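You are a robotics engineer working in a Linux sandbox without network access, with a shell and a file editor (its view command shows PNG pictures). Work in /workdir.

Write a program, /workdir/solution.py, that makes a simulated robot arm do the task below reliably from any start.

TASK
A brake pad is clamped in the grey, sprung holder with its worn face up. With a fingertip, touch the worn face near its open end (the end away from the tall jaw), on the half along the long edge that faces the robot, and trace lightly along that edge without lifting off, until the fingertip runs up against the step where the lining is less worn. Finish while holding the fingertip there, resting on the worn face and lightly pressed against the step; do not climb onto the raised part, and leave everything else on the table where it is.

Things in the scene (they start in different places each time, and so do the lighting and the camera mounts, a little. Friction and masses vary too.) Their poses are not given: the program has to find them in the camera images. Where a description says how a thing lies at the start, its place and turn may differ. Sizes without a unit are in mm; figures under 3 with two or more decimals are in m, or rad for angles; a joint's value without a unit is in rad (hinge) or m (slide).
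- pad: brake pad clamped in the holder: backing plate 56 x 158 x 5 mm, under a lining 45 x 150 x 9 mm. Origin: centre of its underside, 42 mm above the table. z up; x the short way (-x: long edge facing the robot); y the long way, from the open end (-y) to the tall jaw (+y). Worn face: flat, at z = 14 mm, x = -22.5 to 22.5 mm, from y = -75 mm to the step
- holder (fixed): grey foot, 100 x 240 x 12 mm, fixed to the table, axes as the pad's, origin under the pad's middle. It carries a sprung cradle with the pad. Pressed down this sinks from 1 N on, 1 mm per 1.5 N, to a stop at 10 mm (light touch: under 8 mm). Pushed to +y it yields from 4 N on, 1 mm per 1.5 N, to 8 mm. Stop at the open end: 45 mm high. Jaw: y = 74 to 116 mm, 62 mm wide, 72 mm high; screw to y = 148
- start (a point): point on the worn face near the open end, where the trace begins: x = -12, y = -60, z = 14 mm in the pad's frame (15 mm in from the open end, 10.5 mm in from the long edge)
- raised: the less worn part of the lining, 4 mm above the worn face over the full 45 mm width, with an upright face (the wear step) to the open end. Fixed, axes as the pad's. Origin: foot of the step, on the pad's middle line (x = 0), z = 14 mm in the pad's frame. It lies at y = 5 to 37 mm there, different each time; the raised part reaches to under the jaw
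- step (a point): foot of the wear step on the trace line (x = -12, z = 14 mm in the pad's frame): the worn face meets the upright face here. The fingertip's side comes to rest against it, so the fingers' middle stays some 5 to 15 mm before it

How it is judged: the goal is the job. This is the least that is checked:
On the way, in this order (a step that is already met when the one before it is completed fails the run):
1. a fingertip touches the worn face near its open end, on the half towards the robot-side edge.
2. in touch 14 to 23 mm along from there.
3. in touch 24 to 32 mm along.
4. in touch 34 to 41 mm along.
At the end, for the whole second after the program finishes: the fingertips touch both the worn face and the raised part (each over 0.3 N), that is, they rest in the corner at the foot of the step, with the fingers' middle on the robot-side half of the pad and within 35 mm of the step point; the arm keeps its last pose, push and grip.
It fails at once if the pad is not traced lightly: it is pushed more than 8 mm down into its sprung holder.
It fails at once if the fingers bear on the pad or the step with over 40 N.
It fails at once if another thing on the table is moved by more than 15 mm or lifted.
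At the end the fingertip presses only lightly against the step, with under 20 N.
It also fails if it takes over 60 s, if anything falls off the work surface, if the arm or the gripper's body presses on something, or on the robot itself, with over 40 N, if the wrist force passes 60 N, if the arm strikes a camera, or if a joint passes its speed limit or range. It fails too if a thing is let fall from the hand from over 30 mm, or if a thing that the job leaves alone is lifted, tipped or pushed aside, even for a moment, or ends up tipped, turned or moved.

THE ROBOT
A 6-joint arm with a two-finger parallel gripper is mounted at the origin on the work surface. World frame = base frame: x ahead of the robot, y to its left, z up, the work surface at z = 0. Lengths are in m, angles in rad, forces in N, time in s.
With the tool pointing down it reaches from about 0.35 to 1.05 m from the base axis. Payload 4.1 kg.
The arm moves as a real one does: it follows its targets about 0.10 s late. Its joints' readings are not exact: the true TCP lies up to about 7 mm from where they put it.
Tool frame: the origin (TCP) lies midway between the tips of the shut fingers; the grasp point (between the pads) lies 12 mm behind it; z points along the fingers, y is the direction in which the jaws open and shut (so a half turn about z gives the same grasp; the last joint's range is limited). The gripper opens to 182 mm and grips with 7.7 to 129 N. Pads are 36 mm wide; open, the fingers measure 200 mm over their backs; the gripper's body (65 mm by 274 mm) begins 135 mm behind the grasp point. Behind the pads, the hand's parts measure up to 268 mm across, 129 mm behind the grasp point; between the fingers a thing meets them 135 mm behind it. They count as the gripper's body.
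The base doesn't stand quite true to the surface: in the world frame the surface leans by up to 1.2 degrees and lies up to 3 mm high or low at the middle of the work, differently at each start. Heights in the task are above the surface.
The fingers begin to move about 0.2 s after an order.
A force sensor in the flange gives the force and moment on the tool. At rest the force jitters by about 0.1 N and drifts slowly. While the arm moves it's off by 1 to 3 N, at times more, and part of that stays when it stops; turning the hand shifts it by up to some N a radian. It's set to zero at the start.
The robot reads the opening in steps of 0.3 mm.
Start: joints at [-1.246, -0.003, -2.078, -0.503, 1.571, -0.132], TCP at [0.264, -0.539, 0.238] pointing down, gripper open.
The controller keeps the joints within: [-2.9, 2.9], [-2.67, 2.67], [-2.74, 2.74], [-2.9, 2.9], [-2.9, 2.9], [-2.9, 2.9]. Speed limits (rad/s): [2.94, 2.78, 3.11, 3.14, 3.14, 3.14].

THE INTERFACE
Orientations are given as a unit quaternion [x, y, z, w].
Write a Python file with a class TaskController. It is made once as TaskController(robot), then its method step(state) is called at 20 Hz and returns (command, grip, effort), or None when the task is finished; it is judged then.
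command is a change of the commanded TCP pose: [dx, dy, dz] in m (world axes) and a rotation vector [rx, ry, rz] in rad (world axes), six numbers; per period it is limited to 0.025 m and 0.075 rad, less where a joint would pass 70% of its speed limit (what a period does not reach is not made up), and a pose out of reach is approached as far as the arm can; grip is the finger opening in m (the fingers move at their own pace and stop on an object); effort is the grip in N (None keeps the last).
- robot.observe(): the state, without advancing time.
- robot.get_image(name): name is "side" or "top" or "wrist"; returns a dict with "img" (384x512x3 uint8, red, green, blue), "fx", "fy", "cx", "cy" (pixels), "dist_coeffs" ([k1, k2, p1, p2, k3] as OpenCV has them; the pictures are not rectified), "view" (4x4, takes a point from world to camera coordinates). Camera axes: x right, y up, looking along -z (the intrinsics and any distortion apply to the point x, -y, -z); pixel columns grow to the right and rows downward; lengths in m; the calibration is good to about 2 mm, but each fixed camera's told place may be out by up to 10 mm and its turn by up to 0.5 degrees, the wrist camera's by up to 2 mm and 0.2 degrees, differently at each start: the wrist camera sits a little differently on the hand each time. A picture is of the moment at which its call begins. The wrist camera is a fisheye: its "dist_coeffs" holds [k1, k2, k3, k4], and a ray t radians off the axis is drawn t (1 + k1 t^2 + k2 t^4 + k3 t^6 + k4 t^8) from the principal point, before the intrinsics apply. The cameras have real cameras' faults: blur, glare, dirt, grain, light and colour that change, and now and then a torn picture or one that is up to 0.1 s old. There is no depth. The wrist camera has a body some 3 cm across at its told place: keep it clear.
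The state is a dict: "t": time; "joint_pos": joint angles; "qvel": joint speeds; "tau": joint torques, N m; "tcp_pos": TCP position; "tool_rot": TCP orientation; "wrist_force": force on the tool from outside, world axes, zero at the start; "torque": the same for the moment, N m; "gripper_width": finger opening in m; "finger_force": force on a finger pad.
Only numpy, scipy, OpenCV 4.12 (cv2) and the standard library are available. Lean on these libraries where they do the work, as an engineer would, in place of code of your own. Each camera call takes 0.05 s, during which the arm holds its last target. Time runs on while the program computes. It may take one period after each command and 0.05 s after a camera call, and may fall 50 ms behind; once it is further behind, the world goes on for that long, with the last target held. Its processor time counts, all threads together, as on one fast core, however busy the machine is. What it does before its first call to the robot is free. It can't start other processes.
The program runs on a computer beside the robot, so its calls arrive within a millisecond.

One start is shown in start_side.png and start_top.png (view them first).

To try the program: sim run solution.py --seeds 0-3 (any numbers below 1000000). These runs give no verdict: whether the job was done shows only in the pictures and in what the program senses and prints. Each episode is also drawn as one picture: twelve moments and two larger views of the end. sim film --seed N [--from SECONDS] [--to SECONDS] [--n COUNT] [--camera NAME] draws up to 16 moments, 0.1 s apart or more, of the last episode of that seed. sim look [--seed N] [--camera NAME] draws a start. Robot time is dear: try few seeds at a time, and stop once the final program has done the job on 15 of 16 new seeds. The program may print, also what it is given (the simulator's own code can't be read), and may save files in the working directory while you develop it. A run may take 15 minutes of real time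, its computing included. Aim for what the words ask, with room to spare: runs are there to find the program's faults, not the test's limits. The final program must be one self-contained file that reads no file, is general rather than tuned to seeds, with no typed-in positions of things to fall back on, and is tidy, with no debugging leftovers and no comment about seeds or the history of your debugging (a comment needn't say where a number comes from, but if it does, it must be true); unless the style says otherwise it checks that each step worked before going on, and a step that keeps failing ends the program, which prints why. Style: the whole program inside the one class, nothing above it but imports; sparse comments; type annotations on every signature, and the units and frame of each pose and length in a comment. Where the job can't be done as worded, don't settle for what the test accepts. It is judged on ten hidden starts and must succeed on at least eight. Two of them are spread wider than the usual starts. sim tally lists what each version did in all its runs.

View /workdir/start_side.png

View /workdir/start_top.png

```bash
cd /workdir; ls -la; sim --help; sim run --help; sim look --help; sim film --help; nproc; python3 -V
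```

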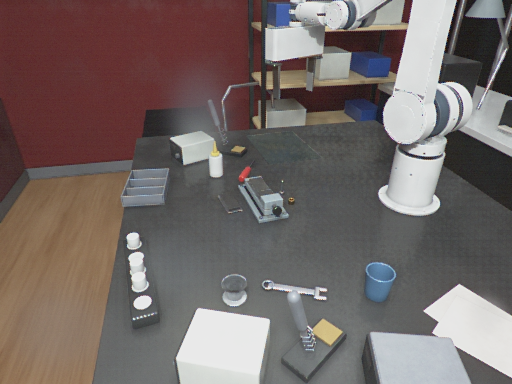

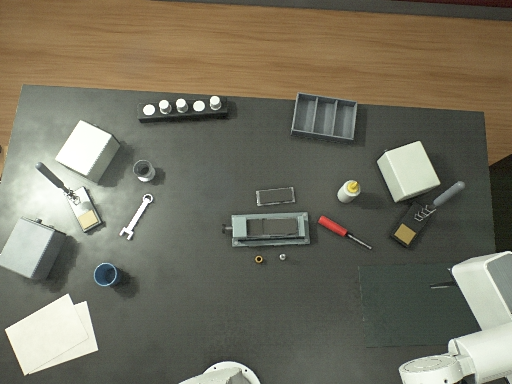

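```text
total 584
drwxr-xr-x  3 agent agent   4096 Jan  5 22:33 .
drwxr-xr-x 23 root  root    4096 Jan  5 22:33 ..
drwxr-xr-x  2 agent agent   4096 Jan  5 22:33 pics
-rw-r--r--  1 agent agent 282547 Jan  1  1970 start_side.png
-rw-r--r--  1 agent agent 299935 Jan  1  1970 start_top.png
usage: sim [-h] {run,look,film,tally} ...

positional arguments:
  {run,look,film,tally}

options:
  -h, --help            show this help message and exit
usage: sim run [-h] [--seeds SEEDS] [--film] program

positional arguments:
  program

options:
  -h, --help     show this help message and exit
  --seeds SEEDS
  --film
usage: sim look [-h] [--seed SEED] [--camera CAMERA]

options:
  -h, --help       show this help message and exit
  --seed SEED
  --camera CAMERA
usage: sim film [-h] [--seed SEED] [--from START] [--to STOP] [--n N]
                [--camera CAMERA]

options:
  -h, --help       show this help message and exit
  --seed SEED
  --from START
  --to STOP
  --n N
  --camera CAMERA
4
Python 3.13.15
```

```bash
cd /workdir; for s in 1 2 3 4 5 6 7 8 9 10 11 12; do sim look --seed $s --camera top; done; sim look --seed 1 --camera wrist;  ls pics; python3 -c "import cv2,scipy,matplotlib;print(cv2.__version__)"
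```

```text
picture: /workdir/pics/look_1.png
picture: /workdir/pics/look_2.png
picture: /workdir/pics/look_3.png
picture: /workdir/pics/look_4.png
picture: /workdir/pics/look_5.png
picture: /workdir/pics/look_6.png
picture: /workdir/pics/look_7.png
picture: /workdir/pics/look_8.png
picture: /workdir/pics/look_9.png
picture: /workdir/pics/look_10.png
picture: /workdir/pics/look_11.png
picture: /workdir/pics/look_12.png
picture: /workdir/pics/look_13.png
look_1.png
look_10.png
look_11.png
look_12.png
look_13.png
look_2.png
look_3.png
look_4.png
look_5.png
look_6.png
look_7.png
look_8.png
look_9.png
Traceback (most recent call last):
  File "<string>", line 1, in <module>
    import cv2,scipy,matplotlib;print(cv2.__version__)
    ^^^^^^^^^^^^^^^^^^^^^^^^^^^
ModuleNotFoundError: No module named 'matplotlib'
```

```bash
cd /workdir; cat > mont.py <<'E'
import sys,cv2,numpy as np
def mont(ims,c):
    while len(ims)%c: ims.append(np.zeros_like(ims[0]))
    return np.vstack([np.hstack(ims[i:i+c]) for i in range(0,len(ims),c)])
if __name__=="__main__":
    cv2.imwrite(sys.argv[1],mont([cv2.imread(f) for f in sys.argv[3:]],int(sys.argv[2])))
E
python3 -c "
import cv2;print(cv2.imread('pics/look_1.png').shape)"; python3 mont.py m.png 3 pics/look_{1..12}.png
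```

View /workdir/m.png

View /workdir/pics/look_13.png

```text
(384, 512, 3)
```

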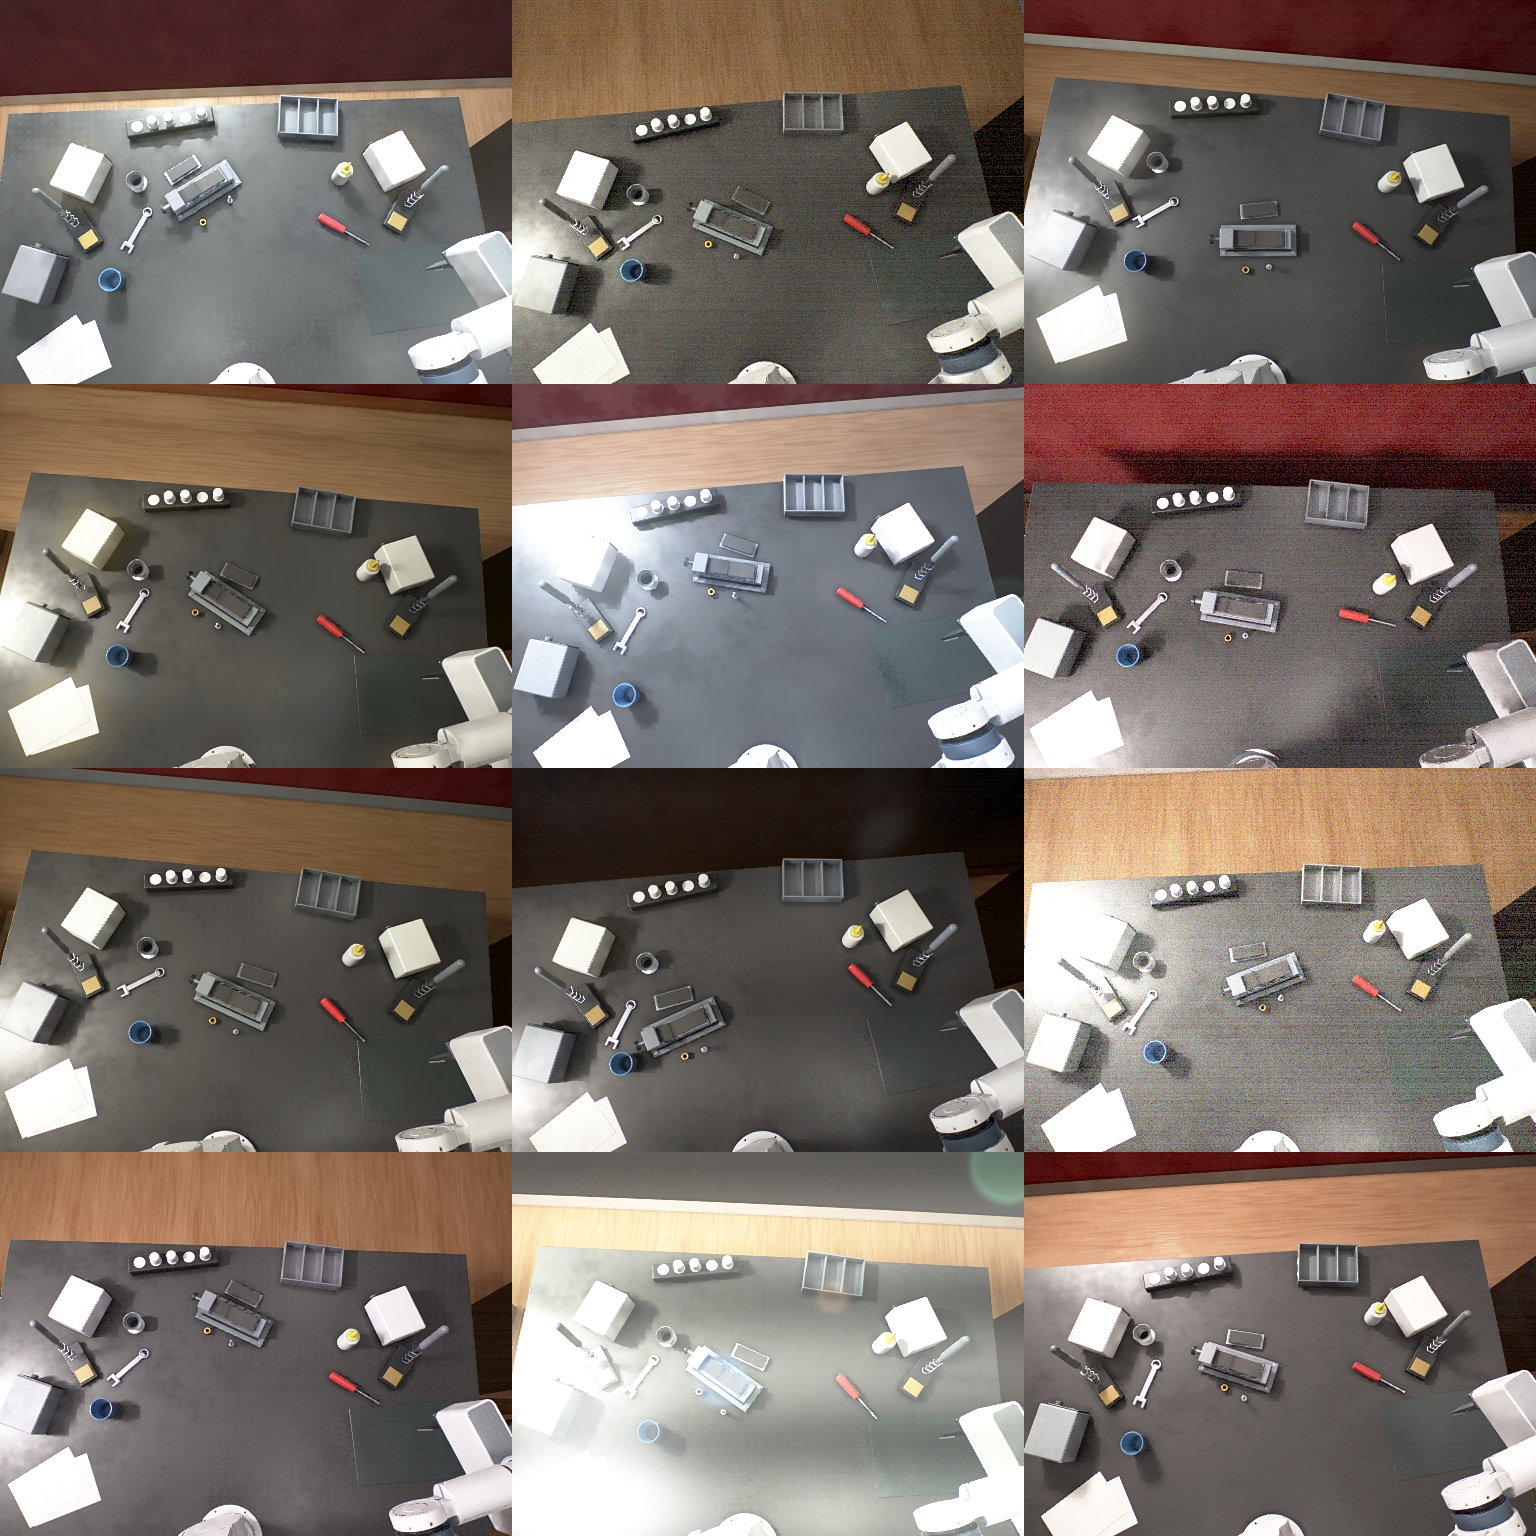

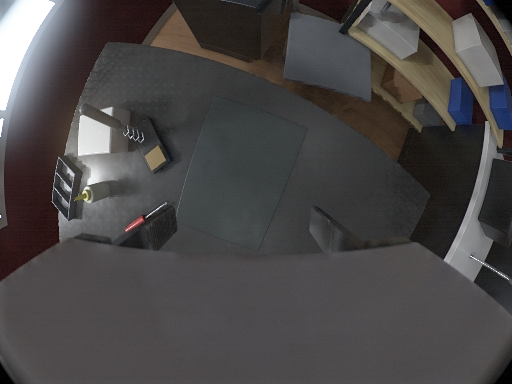

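```bash
cd /workdir; mkdir -p d; cat > c0.py <<'E'
import numpy as np, pickle, os
class TaskController:
    def __init__(s, robot): s.r=robot
    def step(s, st):
        d={'st':st}
        for n in ('top','side'): d[n]=[s.r.get_image(n) for _ in range(4)]
        d['wrist']=[s.r.get_image('wrist')]
        k=int(abs(d['top'][0]['view'][0][3])*1e7)%100000
        pickle.dump(d,open(f'/workdir/d/a_{k}.pkl','wb'))
        print(k)
        return None
E
sim run c0.py --seeds 0-12; ls d; python3 -c "
import pickle,glob,numpy as np
from scipy.spatial.transform import Rotation as R
np.set_printoptions(precision=4,suppress=True)
for f in glob.glob('d/a_*')[:2]:
  d=pickle.load(open(f,'rb'));print(d['st'])
  for n in ('top','side','wrist'):
    i=d[n][0];print(n,{k:v for k,v in i.items() if k not in('img','view')});print(np.linalg.inv(i['view']))
  T=np.eye(4);T[:3,:3]=R.from_quat(d['st']['tool_rot']).as_matrix();T[:3,3]=d['st']['tcp_pos'];print(T);print(np.linalg.inv(T)@np.linalg.inv(i['view']))
"
```

```text
seed 0: ran (1.75 s)
  peaks (forces smoothed over 0.04 s; joint_speed as a share of its limit): {'wrist_N': 0.03, 'joint_speed': 0.0}
  printed:
    36820
seed 1: ran (1.75 s)
  peaks (forces smoothed over 0.04 s; joint_speed as a share of its limit): {'wrist_N': 0.03, 'joint_speed': 0.0}
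  printed:
    29529
seed 2: ran (1.75 s)
  peaks (forces smoothed over 0.04 s; joint_speed as a share of its limit): {'wrist_N': 0.03, 'joint_speed': 0.0}
  printed:
    78212
seed 3: ran (1.75 s)
  peaks (forces smoothed over 0.04 s; joint_speed as a share of its limit): {'wrist_N': 0.03, 'joint_speed': 0.0}
  printed:
    27546
seed 4: ran (1.75 s)
  peaks (forces smoothed over 0.04 s; joint_speed as a share of its limit): {'wrist_N': 0.03, 'joint_speed': 0.0}
  printed:
    16719
seed 5: ran (1.75 s)
  peaks (forces smoothed over 0.04 s; joint_speed as a share of its limit): {'wrist_N': 0.02, 'joint_speed': 0.0}
  printed:
    5512
seed 6: ran (1.75 s)
  peaks (forces smoothed over 0.04 s; joint_speed as a share of its limit): {'wrist_N': 0.04, 'joint_speed': 0.0}
  printed:
    50258
seed 7: ran (1.75 s)
  peaks (forces smoothed over 0.04 s; joint_speed as a share of its limit): {'wrist_N': 0.03, 'joint_speed': 0.0}
  printed:
    8072
seed 8: ran (1.75 s)
  peaks (forces smoothed over 0.04 s; joint_speed as a share of its limit): {'wrist_N': 0.04, 'joint_speed': 0.0}
  printed:
    46757
seed 9: ran (1.75 s)
  peaks (forces smoothed over 0.04 s; joint_speed as a share of its limit): {'wrist_N': 0.02, 'joint_speed': 0.0}
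  printed:
    67489
seed 10: ran (1.75 s)
  peaks (forces smoothed over 0.04 s; joint_speed as a share of its limit): {'wrist_N': 0.04, 'joint_speed': 0.0}
  printed:
    35161
seed 11: ran (1.75 s)
  peaks (forces smoothed over 0.04 s; joint_speed as a share of its limit): {'wrist_N': 0.03, 'joint_speed': 0.0}
  printed:
    62569
seed 12: ran (1.75 s)
  peaks (forces smoothed over 0.04 s; joint_speed as a share of its limit): {'wrist_N': 0.04, 'joint_speed': 0.0}
  printed:
    100
13 run
a_100.pkl
a_16719.pkl
a_27546.pkl
a_29529.pkl
a_35161.pkl
a_36820.pkl
a_46757.pkl
a_50258.pkl
a_5512.pkl
a_62569.pkl
a_67489.pkl
a_78212.pkl
a_8072.pkl
{'t': 0.0, 'joint_pos': array([-1.2465, -0.003 , -2.0784, -0.5032,  1.5708, -0.1315]), 'qvel': array([-0.0005, -0.0001,  0.0001,  0.0008,  0.0008, -0.0007]), 'tau': array([ -0.5188, -28.0165,  28.695 ,  -6.4518,  -0.0429,  -0.0116]), 'tcp_pos': array([ 0.264 , -0.5383,  0.2378]), 'tool_rot': array([ 0.8486, -0.5291, -0.0006, -0.0005]), 'wrist_force': array([0., 0., 0.]), 'torque': array([ 0.0043, -0.0015, -0.0039]), 'finger_force': 0.0, 'gripper_width': 0.18218700000000002}
top {'fx': 377.36, 'fy': 377.36, 'cx': 244.45999999999998, 'cy': 210.61999999999998, 'dist_coeffs': array([-0.0166,  0.    ,  0.    ,  0.    ,  0.    ])}
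[[ 0.1035  0.9625 -0.2508  0.2552]
 [-0.9946  0.0983 -0.0332 -0.0432]
 [-0.0073  0.2529  0.9675  1.1794]
 [ 0.      0.      0.      1.    ]]
side {'fx': 368.656, 'fy': 368.656, 'cx': 255.5, 'cy': 191.5, 'dist_coeffs': array([-0.,  0.,  0.,  0.,  0.])}
[[-0.9729 -0.1505  0.1755  0.7362]
 [ 0.2293 -0.5316  0.8154  0.921 ]
 [-0.0294  0.8335  0.5517  0.6844]
 [ 0.      0.      0.      1.    ]]
wrist {'fx': 197.3504, 'fy': 197.34400000000002, 'cx': 255.1832, 'cy': 199.40400000000002, 'dist_coeffs': array([-0.0226,  0.0027, -0.0017, -0.    ])}
[[-0.8982  0.4284  0.0989  0.2848]
 [-0.4397 -0.8746 -0.2044 -0.619 ]
 [-0.0011 -0.2271  0.9739  0.4814]
 [ 0.      0.      0.      1.    ]]
[[ 0.4402 -0.8979 -0.0004  0.264 ]
 [-0.8979 -0.4402  0.0014 -0.5383]
 [-0.0014 -0.0002 -1.      0.2378]
 [ 0.      0.      0.      1.    ]]
[[-0.0006  0.9742  0.2257  0.0813]
 [ 1.      0.0004  0.001   0.0168]
 [ 0.0009  0.2257 -0.9742 -0.2437]
 [ 0.      0.      0.      1.    ]]
{'t': 0.0, 'joint_pos': array([-1.2465, -0.003 , -2.0784, -0.5032,  1.5708, -0.1315]), 'qvel': array([-0.0001,  0.0002, -0.0007, -0.0006,  0.0011,  0.001 ]), 'tau': array([  0.4351, -39.5918,  37.1683,  -6.4524,   0.0405,   0.0077]), 'tcp_pos': array([ 0.264 , -0.5383,  0.2378]), 'tool_rot': array([ 0.8486, -0.5291, -0.0006, -0.0005]), 'wrist_force': array([0., 0., 0.]), 'torque': array([0.0046, 0.0031, 0.0017]), 'finger_force': 0.0, 'gripper_width': 0.18218700000000002}
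top {'fx': 377.36, 'fy': 377.36, 'cx': 244.45999999999998, 'cy': 210.61999999999998, 'dist_coeffs': array([-0.0166,  0.    ,  0.    ,  0.    ,  0.    ])}
[[-0.0384  0.9753 -0.2174  0.2903]
 [-0.9992 -0.0398 -0.0022 -0.0112]
 [-0.0108  0.2172  0.9761  1.2   ]
 [ 0.      0.      0.      1.    ]]
side {'fx': 368.656, 'fy': 368.656, 'cx': 255.5, 'cy': 191.5, 'dist_coeffs': array([-0.,  0.,  0.,  0.,  0.])}
[[-0.9734 -0.119   0.1959  0.7725]
 [ 0.2292 -0.4985  0.8361  0.9486]
 [-0.0018  0.8587  0.5125  0.6529]
 [ 0.      0.      0.      1.    ]]
wrist {'fx': 197.3504, 'fy': 197.34400000000002, 'cx': 255.1832, 'cy': 199.40400000000002, 'dist_coeffs': array([-0.0226,  0.0027, -0.0017, -0.    ])}
[[-0.8982  0.4284  0.0989  0.2848]
 [-0.4396 -0.8746 -0.2044 -0.619 ]
 [-0.0011 -0.227   0.9739  0.4814]
 [ 0.      0.      0.      1.    ]]
[[ 0.4402 -0.8979 -0.0005  0.264 ]
 [-0.8979 -0.4402  0.0014 -0.5383]
 [-0.0014 -0.0002 -1.      0.2378]
 [ 0.      0.      0.      1.    ]]
[[-0.0006  0.9742  0.2257  0.0813]
 [ 1.      0.0004  0.001   0.0168]
 [ 0.0009  0.2257 -0.9742 -0.2437]
 [ 0.      0.      0.      1.    ]]
```

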